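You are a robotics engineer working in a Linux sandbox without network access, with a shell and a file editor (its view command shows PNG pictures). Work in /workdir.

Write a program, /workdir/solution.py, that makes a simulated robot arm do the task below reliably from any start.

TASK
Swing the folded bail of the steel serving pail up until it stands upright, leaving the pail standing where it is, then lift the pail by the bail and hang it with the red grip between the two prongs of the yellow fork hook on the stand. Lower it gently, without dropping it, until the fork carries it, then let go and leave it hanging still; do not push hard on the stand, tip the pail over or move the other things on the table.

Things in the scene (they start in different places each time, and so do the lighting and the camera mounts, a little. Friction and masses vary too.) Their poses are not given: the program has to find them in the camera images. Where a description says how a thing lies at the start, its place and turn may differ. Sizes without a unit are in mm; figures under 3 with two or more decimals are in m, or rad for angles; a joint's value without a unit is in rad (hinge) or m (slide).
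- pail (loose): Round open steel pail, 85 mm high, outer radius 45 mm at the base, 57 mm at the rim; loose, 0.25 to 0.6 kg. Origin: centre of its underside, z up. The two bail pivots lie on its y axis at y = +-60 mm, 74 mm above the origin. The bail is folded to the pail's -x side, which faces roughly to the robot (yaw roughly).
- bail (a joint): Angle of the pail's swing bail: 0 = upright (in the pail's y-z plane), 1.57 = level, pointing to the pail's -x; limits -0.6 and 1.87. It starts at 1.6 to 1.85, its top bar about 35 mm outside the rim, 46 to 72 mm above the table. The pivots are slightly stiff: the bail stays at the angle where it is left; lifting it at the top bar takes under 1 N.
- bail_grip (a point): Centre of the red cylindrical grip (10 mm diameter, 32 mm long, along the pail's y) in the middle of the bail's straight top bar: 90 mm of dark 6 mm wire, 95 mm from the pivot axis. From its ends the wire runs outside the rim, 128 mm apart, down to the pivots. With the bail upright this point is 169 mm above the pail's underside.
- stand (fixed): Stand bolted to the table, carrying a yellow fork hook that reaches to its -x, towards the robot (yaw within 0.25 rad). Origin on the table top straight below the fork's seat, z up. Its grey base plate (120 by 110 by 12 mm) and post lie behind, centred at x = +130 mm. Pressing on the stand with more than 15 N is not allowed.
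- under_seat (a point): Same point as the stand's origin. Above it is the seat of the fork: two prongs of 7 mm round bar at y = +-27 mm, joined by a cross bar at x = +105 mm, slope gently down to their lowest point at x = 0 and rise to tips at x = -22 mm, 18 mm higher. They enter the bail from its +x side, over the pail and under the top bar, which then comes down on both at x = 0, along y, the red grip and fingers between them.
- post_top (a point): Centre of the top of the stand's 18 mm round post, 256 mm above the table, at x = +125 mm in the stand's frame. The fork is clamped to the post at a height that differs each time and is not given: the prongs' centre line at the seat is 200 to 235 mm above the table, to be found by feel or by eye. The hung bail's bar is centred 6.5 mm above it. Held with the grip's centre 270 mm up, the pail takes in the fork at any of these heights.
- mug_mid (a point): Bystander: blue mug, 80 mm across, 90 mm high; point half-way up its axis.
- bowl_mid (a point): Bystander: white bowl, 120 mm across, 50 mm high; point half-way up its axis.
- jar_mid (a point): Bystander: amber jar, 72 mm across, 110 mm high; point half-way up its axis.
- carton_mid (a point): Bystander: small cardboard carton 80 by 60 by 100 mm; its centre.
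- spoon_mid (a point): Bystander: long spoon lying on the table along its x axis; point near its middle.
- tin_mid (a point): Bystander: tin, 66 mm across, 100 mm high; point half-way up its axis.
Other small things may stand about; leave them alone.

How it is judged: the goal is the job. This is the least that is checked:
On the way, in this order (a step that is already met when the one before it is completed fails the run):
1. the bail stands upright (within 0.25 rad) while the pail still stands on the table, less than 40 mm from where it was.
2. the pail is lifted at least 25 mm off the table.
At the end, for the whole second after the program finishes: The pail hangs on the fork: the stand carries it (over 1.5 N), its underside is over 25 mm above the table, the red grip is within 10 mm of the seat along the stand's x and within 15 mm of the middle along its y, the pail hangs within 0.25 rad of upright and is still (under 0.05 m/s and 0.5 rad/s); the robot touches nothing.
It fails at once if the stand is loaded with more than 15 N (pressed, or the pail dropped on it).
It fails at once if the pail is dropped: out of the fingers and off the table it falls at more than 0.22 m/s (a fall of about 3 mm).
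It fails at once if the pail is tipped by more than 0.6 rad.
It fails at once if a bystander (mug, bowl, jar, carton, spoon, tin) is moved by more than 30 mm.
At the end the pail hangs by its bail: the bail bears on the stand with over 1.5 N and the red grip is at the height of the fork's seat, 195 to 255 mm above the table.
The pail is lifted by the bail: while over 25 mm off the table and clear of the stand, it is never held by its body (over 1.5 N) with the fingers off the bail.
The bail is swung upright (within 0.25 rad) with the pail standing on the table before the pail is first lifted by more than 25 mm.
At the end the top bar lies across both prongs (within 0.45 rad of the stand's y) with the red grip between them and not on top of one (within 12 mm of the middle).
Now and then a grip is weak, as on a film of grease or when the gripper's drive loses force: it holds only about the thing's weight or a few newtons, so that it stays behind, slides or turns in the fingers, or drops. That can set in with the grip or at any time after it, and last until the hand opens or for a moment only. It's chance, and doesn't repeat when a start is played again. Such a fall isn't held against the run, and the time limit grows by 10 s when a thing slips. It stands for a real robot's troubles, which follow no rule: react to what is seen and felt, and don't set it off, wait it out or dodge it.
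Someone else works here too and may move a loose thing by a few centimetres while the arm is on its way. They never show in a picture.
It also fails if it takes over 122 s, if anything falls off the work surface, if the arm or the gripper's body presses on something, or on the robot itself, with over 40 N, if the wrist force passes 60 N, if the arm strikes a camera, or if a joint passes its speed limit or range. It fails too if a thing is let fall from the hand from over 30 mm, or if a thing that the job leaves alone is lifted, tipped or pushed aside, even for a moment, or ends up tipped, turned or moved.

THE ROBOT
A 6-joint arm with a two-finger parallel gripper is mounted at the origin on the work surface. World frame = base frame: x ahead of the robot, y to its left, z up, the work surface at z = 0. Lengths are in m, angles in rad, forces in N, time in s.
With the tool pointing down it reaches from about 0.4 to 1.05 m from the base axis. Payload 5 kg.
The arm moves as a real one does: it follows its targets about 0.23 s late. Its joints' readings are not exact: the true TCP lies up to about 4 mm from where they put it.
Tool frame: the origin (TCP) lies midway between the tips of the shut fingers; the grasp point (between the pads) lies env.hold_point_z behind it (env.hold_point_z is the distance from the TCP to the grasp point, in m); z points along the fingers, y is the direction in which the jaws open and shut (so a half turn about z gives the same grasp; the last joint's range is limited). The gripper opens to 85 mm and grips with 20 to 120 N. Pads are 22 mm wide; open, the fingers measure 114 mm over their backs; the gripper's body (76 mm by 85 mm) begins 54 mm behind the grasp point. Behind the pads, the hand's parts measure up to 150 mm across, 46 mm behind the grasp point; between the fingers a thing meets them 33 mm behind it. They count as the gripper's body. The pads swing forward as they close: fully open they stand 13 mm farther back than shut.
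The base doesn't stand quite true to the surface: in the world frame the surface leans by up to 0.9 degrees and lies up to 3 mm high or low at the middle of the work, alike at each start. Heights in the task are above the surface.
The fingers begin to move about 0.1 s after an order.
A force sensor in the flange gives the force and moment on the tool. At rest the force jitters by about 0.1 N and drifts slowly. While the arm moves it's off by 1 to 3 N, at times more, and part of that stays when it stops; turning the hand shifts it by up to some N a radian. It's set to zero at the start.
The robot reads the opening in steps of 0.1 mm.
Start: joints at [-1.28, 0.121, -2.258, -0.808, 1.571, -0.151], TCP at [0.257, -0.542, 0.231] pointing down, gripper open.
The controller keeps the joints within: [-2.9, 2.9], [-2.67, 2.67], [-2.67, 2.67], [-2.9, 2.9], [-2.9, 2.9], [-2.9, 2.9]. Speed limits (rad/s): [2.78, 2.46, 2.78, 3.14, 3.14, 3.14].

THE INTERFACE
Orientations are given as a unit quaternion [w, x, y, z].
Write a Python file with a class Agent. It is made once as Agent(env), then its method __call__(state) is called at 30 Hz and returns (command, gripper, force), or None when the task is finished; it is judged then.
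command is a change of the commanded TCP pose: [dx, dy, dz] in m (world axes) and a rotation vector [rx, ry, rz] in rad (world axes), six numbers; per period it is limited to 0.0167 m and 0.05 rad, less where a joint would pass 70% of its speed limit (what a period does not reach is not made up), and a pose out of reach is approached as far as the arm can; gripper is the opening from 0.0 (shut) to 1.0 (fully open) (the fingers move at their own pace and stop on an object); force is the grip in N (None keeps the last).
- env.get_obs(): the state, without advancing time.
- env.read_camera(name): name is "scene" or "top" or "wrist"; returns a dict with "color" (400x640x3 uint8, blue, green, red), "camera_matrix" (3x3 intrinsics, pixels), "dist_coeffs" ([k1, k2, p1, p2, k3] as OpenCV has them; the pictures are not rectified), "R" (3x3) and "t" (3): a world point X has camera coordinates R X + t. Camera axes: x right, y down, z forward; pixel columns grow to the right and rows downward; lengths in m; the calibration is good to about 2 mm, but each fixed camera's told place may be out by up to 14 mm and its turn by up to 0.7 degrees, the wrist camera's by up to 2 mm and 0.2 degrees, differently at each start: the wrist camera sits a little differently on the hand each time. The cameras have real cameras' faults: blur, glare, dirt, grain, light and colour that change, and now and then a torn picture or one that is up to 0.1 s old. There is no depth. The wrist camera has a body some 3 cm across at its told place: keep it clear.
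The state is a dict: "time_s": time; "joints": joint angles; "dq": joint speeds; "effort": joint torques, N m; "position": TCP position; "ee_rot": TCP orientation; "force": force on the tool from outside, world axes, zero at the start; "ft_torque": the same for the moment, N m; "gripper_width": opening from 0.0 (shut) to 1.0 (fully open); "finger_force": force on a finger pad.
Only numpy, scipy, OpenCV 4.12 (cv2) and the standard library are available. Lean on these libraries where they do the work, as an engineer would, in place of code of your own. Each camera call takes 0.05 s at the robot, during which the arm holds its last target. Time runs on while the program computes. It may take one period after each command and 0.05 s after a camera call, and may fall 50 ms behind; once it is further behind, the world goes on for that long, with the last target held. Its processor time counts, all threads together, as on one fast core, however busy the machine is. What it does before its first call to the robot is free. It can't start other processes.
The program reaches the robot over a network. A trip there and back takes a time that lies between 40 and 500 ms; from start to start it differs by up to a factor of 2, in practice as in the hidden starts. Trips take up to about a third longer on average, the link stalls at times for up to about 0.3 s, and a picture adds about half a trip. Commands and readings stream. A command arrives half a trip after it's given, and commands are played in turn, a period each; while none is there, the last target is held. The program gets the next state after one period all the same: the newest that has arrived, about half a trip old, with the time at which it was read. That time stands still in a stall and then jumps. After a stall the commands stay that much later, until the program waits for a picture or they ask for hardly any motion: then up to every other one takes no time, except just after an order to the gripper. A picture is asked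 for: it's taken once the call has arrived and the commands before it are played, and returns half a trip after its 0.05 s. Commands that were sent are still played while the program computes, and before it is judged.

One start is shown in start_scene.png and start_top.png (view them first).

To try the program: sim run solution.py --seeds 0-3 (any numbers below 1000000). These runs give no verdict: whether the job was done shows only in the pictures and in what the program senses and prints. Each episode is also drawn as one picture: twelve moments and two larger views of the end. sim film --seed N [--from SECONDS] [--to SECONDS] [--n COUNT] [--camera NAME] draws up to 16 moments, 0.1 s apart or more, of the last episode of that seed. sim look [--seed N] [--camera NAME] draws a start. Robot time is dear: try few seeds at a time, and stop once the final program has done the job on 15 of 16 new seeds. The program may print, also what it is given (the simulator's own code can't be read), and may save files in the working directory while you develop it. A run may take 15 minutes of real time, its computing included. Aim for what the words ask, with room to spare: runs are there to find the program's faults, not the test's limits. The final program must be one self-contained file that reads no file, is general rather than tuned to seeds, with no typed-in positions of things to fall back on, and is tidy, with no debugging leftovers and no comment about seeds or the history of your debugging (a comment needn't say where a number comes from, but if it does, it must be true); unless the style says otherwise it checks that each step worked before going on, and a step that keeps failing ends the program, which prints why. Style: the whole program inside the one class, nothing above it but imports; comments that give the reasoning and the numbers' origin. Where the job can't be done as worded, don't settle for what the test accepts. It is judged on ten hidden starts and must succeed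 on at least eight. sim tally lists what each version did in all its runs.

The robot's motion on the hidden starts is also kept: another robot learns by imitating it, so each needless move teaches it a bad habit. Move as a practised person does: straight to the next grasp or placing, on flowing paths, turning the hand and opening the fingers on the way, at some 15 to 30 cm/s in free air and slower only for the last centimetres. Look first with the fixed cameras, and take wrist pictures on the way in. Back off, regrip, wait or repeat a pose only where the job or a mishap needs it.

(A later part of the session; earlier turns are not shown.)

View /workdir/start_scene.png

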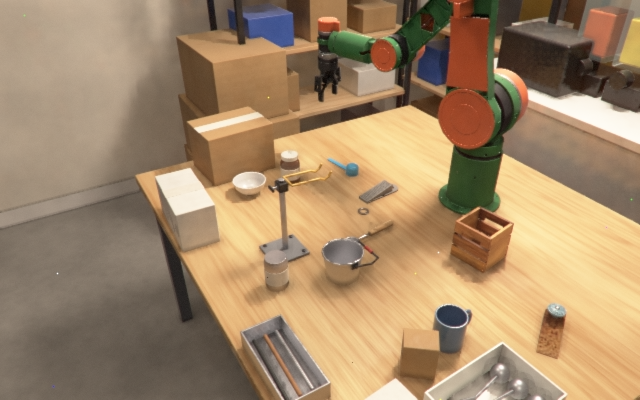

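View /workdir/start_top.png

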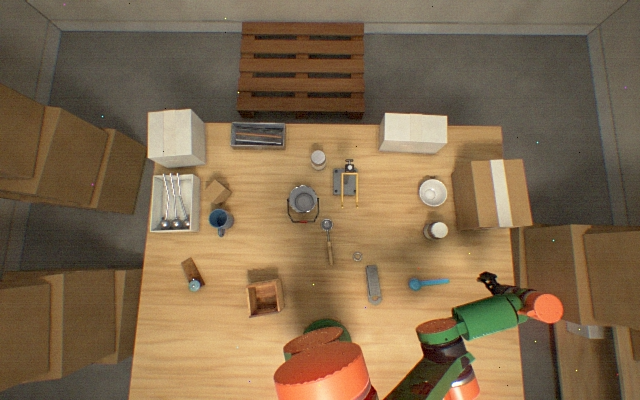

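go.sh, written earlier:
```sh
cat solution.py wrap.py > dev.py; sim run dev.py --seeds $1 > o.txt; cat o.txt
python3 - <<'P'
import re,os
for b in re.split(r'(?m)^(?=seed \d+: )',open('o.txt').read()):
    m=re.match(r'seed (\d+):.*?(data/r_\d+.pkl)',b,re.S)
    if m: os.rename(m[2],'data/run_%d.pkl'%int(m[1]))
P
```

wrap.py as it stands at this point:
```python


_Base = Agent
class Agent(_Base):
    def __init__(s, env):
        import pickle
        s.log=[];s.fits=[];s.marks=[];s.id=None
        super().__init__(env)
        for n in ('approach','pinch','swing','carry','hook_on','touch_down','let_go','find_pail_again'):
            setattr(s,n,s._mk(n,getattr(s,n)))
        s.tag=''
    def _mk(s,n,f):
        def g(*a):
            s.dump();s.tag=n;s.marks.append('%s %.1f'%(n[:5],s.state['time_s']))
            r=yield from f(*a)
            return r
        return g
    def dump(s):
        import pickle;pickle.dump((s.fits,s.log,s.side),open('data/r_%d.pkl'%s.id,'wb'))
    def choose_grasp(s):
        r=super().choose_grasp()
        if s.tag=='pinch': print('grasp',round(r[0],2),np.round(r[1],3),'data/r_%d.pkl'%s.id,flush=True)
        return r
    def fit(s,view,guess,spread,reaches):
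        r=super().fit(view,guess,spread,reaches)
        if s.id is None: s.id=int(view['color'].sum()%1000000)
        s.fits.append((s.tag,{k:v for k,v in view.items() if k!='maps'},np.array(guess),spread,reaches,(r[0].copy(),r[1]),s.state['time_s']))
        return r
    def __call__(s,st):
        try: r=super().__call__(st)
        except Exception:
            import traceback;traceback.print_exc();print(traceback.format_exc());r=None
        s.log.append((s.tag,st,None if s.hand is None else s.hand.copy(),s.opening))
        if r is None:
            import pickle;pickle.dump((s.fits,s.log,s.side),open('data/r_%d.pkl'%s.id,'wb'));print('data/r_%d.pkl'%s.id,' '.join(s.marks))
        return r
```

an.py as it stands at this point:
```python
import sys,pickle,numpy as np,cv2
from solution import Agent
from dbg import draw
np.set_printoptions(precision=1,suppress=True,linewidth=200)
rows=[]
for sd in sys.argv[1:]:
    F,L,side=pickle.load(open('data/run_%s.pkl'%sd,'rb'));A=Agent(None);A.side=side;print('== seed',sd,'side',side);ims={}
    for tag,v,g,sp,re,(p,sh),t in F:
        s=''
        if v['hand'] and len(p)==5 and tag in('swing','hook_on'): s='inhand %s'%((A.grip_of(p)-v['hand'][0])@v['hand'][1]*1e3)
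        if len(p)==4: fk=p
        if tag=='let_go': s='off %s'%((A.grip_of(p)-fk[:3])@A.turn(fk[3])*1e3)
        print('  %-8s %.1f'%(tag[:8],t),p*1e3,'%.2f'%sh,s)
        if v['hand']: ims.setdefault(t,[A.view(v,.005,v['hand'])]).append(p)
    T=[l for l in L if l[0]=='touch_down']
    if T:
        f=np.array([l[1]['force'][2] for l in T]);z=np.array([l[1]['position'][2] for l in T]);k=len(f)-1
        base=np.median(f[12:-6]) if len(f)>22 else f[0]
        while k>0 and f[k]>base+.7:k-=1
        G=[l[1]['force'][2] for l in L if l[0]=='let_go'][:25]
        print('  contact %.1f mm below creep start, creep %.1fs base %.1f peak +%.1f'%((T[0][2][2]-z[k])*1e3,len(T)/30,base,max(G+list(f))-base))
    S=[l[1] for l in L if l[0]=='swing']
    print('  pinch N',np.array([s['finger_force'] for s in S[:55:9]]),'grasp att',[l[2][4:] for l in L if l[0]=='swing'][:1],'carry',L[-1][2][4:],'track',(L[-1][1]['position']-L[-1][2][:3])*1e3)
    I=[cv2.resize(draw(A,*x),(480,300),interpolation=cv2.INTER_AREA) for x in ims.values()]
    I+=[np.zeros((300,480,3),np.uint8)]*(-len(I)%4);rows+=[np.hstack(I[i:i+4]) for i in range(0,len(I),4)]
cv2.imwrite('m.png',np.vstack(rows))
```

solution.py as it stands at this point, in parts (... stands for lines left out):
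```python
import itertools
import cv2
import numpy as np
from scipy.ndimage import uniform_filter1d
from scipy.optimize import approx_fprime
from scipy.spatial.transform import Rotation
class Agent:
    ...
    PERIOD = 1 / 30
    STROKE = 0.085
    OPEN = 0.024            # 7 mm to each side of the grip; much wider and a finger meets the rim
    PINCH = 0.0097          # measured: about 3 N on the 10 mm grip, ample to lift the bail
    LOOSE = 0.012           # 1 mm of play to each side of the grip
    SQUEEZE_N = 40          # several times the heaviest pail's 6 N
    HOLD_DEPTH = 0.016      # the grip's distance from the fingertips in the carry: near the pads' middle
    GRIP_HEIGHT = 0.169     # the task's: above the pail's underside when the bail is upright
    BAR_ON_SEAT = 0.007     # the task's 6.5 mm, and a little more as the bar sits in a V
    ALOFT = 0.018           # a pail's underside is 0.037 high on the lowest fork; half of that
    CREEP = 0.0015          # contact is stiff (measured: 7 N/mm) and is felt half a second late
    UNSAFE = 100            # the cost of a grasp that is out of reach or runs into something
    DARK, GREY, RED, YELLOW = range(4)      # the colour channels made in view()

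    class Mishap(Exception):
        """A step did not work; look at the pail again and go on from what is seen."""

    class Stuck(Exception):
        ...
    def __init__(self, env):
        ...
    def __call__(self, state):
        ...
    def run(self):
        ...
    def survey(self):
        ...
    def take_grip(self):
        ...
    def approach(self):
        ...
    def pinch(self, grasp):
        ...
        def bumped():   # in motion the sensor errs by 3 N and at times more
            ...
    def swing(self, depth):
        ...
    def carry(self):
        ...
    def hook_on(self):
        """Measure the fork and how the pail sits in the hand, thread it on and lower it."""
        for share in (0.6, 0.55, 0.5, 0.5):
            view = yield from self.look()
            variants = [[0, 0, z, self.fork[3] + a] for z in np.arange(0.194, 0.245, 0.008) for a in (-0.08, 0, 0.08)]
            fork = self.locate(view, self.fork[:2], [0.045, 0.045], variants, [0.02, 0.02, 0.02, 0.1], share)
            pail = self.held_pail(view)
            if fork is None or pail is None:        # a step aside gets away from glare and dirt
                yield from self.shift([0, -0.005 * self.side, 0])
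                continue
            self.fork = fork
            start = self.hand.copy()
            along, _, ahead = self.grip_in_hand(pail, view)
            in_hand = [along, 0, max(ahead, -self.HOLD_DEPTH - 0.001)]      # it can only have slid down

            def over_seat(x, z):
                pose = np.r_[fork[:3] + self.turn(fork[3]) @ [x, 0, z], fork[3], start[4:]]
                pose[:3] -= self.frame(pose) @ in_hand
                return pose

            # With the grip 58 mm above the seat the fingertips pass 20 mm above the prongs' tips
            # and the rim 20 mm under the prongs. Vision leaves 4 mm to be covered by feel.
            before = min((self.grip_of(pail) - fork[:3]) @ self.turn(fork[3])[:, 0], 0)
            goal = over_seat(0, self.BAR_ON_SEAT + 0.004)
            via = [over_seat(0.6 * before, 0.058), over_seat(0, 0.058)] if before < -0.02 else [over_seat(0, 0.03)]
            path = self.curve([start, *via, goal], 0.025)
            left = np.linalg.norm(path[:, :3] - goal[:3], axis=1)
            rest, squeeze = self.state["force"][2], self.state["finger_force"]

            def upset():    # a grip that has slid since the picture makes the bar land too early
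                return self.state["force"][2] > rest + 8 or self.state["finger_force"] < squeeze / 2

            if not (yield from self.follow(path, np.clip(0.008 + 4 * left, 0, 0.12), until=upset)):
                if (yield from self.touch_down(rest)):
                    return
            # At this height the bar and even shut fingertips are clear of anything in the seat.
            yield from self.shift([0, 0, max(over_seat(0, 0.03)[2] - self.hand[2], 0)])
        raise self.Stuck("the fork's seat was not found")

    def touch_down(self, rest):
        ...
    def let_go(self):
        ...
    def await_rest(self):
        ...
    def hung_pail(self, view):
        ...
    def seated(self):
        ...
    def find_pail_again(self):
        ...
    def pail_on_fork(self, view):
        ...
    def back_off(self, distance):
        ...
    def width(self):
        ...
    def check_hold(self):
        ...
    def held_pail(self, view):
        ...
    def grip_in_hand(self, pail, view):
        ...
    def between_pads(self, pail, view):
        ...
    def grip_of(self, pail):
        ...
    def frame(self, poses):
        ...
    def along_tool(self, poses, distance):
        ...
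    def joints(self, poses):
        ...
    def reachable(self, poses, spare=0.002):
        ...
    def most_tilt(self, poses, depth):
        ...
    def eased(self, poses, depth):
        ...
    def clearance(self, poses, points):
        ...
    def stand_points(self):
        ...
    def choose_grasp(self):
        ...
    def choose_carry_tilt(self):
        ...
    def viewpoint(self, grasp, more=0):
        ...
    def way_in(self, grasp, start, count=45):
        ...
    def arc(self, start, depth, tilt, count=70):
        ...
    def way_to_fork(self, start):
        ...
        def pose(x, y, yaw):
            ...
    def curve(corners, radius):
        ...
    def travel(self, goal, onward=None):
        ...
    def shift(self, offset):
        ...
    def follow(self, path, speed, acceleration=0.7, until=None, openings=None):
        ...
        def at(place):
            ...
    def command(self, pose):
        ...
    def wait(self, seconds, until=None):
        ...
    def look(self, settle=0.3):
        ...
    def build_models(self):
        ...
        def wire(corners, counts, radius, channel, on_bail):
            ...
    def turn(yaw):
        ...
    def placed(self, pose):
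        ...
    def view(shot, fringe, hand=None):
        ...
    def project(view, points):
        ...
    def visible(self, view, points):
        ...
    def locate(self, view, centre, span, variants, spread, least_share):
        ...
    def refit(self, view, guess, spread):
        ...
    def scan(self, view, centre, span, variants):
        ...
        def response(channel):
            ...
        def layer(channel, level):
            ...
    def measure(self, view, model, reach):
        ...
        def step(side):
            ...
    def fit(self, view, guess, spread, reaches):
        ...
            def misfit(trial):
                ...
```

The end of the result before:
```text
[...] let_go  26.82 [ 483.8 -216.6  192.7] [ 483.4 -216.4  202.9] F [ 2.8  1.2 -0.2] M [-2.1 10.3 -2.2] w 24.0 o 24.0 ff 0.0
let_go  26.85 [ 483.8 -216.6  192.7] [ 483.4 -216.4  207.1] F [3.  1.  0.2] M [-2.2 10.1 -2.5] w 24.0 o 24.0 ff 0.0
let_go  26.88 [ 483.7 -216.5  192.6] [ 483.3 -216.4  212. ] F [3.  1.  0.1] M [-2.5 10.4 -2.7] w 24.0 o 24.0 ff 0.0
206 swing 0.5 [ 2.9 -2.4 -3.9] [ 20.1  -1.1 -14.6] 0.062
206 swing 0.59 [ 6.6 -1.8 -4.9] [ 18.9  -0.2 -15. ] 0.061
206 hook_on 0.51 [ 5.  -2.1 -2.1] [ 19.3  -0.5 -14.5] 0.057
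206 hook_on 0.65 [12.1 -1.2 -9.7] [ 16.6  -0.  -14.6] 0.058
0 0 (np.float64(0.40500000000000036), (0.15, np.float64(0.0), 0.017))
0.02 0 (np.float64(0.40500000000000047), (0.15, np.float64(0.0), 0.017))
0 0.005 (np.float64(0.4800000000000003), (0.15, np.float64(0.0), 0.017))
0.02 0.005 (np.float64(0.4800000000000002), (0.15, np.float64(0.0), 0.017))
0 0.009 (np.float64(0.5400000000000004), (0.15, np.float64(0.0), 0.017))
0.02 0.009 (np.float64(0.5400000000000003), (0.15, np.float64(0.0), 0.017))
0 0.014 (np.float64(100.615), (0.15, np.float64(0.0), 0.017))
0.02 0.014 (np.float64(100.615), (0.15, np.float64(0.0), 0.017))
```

```bash
cd /workdir && python3 - <<'E'
exec(open('ed.py').read())
rep("CREEP = 0.0015          # contact is stiff (measured: 7 N/mm) and is felt half a second late","CREEP = 0.0012          # contact is stiff (measured: 7 to 13 N/mm) and is felt half a second late")
rep("Vision leaves 4 mm to be covered by feel.","Vision leaves 3.5 mm to be covered by feel.")
rep("self.BAR_ON_SEAT + 0.004)","self.BAR_ON_SEAT + 0.0035)")
save()
E
sed -i "s/if s.tag=='pinch': print/if s.tag=='approach' and s.fits[-1][0]=='approach': print/" wrap.py
sed -i "s/tag in('swing','hook_on')/tag in('swing','hook_on','pinch')/; s/ims.setdefault(t,\[A.view(v,.005,v\['hand'\])\]).append(p)/ims.setdefault(t,[A.view(v,.005,v['hand'])]).append(p) if sh>.55 else 0/; s/I+=\[np.zeros((300,480,3),np.uint8)\]\*(-len(I)%4);rows+=\[np.hstack(I\[i:i+4\]) for i in range(0,len(I),4)\]/I+=[np.zeros((300,480,3),np.uint8)]*(-len(I)%5);rows+=[np.hstack(I[i:i+5]) for i in range(0,len(I),5)]/" an.py
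bash go.sh 203,206,16,6; python3 an.py 203 206 16 6
```

View /workdir/m.png

```text
seed 203: ran (21.44 s, 0.23 s of it while the program computed)
  peaks (forces smoothed over 0.04 s; joint_speed as a share of its limit): {'wrist_N': 6.3, 'joint_speed': 0.36}; upsets: ['pail was moved 23 mm at 4.1 s']
  printed:
    grasp 0.24 [0.3   0.    0.013] data/r_581625.pkl
    Done: the pail hangs on the fork.
    data/r_581625.pkl appro 0.0 pinch 4.7 swing 6.7 carry 9.2 hook_ 12.4 touch 14.8 let_g 17.9
seed 206: ran (20.62 s, 0.18 s of it while the program computed)
  peaks (forces smoothed over 0.04 s; joint_speed as a share of its limit): {'wrist_N': 4.57, 'joint_speed': 0.24}; upsets: ['pail was moved 22 mm at 3.7 s']
  printed:
    grasp 0.24 [0.3   0.    0.013] data/r_588519.pkl
    Done: the pail hangs on the fork.
    data/r_588519.pkl appro 0.0 pinch 4.3 swing 6.2 carry 8.7 hook_ 11.3 touch 13.6 let_g 17.3
seed 16: ran (22.13 s, 1.94 s of it while the program computed)
  peaks (forces smoothed over 0.04 s; joint_speed as a share of its limit): {'wrist_N': 9.13, 'joint_speed': 0.4}; upsets: ['pail was moved 20 mm at 4.3 s']
  printed:
    grasp 0.92 [0.45  0.6   0.017] data/r_734170.pkl
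    Done: the pail hangs on the fork.
    data/r_734170.pkl appro 0.0 pinch 5.2 swing 7.7 carry 10.2 hook_ 12.8 touch 15.1 let_g 18.7
seed 6: ran (21.42 s, 1.09 s of it while the program computed)
  peaks (forces smoothed over 0.04 s; joint_speed as a share of its limit): {'wrist_N': 12.98, 'joint_speed': 0.37}
  printed:
    grasp 0.42 [0.3  0.   0.01] data/r_534739.pkl
    Done: the pail hangs on the fork.
    data/r_534739.pkl appro 0.0 pinch 5.9 swing 8.1 carry 10.5 hook_ 12.5 touch 14.8 let_g 18.0
seed 6 drawn, picture: /workdir/pics/film_100_6.png
seed 16 drawn, picture: /workdir/pics/film_100_16.png
seed 203 drawn, picture: /workdir/pics/film_100_203.png
seed 206 drawn, picture: /workdir/pics/film_100_206.png
4 run
== seed 203 side 1
           0.0 [ 678.7  221.7   -0.1  -76.9 1722.5] 0.99 
           0.0 [ 486.  -193.   217.9   -9.5] 0.98 
  approach 4.7 [ 671.1  219.    -2.9  -76.9 1841.2] 0.91 
  pinch    6.7 [ 671.6  218.7   -2.6  -83.4 1814.3] 0.88 inhand [  0.2   0.2 -14.5]
  swing    9.2 [669.8 219.1  -4.5 -76.8   0.2] 0.74 inhand [  0.1  -0.8 -13.4]
  hook_on  13.2 [ 483.4 -215.2  199.7  -32. ] 0.96 
  hook_on  13.2 [ 426.  -190.4   98.    -6.3   -4.8] 0.83 inhand [  1.4   0.4 -14.1]
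  let_go   20.0 [ 484.1 -216.9   38.7  -33.2    0.8] 0.79 off [ 0.7 -1.6  8. ]
  contact 2.4 mm below creep start, creep 3.1s base -3.2 peak +8.8
  pinch N [0.  2.9 2.8 2.9 2.8 0.1 0.2] grasp att [array([0.3, 0. ])] carry [0. 0.] track [ 1.2 -0.  -6.9]
== seed 206 side 1
           0.0 [ 648.1  175.4   -0.1  -61.3 1723.1] 1.00 
           0.0 [ 642.4 -139.1  218.   191.2] 1.00 
  approach 4.3 [ 642.7  197.    -1.7  -67.7 1830.6] 0.94 
  pinch    6.2 [ 643.1  196.4   -1.1  -76.  1804.9] 0.83 inhand [  0.2   0.1 -14.6]
  swing    8.7 [641.8 196.9  -3.  -80.5  16.3] 0.81 inhand [  0.   -1.8 -14.8]
  hook_on  12.0 [ 640.  -142.   223.9  188.8] 0.92 
  hook_on  12.0 [ 581.8 -148.8   97.9  171.3   24.4] 0.75 inhand [  1.2  -1.7 -14.3]
  let_go   19.2 [ 640.3 -142.8   61.5  195.     1.1] 0.77 off [ 0.  -0.9  6.6]
  contact 3.3 mm below creep start, creep 3.7s base -3.4 peak +4.7
  pinch N [0.  2.8 2.9 2.8 0.6 0.1 0.1] grasp att [array([0.3, 0. ])] carry [0.1 0. ] track [ 1.4  0.5 -1.8]
== seed 16 side 1
           0.0 [ 508.4  -96.3   -0.1  110.9 1725.2] 0.99 
           0.0 [490.7 270.4 218.  143.2] 0.93 
  approach 5.2 [ 534.1  -90.4   -1.2  102.7 1810.7] 0.87 
  pinch    7.7 [ 533.5  -91.2    0.2   94.1 1809.1] 0.87 inhand [  0.6  -0.5 -17. ]
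  swing    10.2 [533.2 -93.4  -2.4  97.1   4.8] 0.88 inhand [ -2.2  -1.9 -13.3]
  hook_on  13.5 [494.1 279.7 203.8 180. ] 0.97 
  hook_on  13.5 [429.8 257.8  96.5 150.9  -5.5] 0.80 inhand [ -2.7  -0.3 -12.8]
  let_go   20.6 [493.3 280.6  41.7 193.   -9.6] 0.66 off [0.3 1.  6.9]
  let_go   20.6 [493.3 280.5  41.3 190.2  -8.5] 0.69 off [0.2 1.  6.6]
  let_go   20.6 [497.7 273.8  41.2 196.5  22.8] 0.58 off [ 0.3 -6.4  6.4]
  contact 3.2 mm below creep start, creep 3.6s base -4.9 peak +6.2
  pinch N [0.  3.2 5.2 3.3 0.1 0.2 0.1] grasp att [array([0.4, 0.6])] carry [0.1 0. ] track [ 1.6 -0.4 -2.2]
== seed 6 side -1
           0.0 [ 502.9  103.7    0.1  -80.9 1718.3] 1.00 
           0.0 [583.4 -92.4 218.  -79.9] 1.00 
  approach 5.9 [ 504.6  105.7   -0.9  -79.8 1631. ] 0.89 
  pinch    8.1 [ 504.5  105.9   -0.   -79.5 1641.1] 0.94 inhand [-0.   0.5 -8. ]
  swing    10.5 [500.7 106.5  -1.2 -75.3 -33.3] 0.80 inhand [ -0.5   1.7 -13.5]
  hook_on  13.2 [584.4 -91.6 199.7 -89.9] 0.96 
  hook_on  13.2 [518.  -84.9  95.2 -72.8 -27.1] 0.77 inhand [ -1.3   1.2 -12.5]
  let_go   20.0 [582.4 -92.3  37.6 -88.7 -16.8] 0.76 off [-0.3 -0.9  6.9]
  contact 2.5 mm below creep start, creep 3.2s base -4.9 peak +6.3
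  pinch N [0.  2.8 2.9 2.6 2.1 0.3 0.1] grasp att [array([-0.2,  0. ])] carry [0.1 0. ] track [ 1.5  0.4 -3.5]
```

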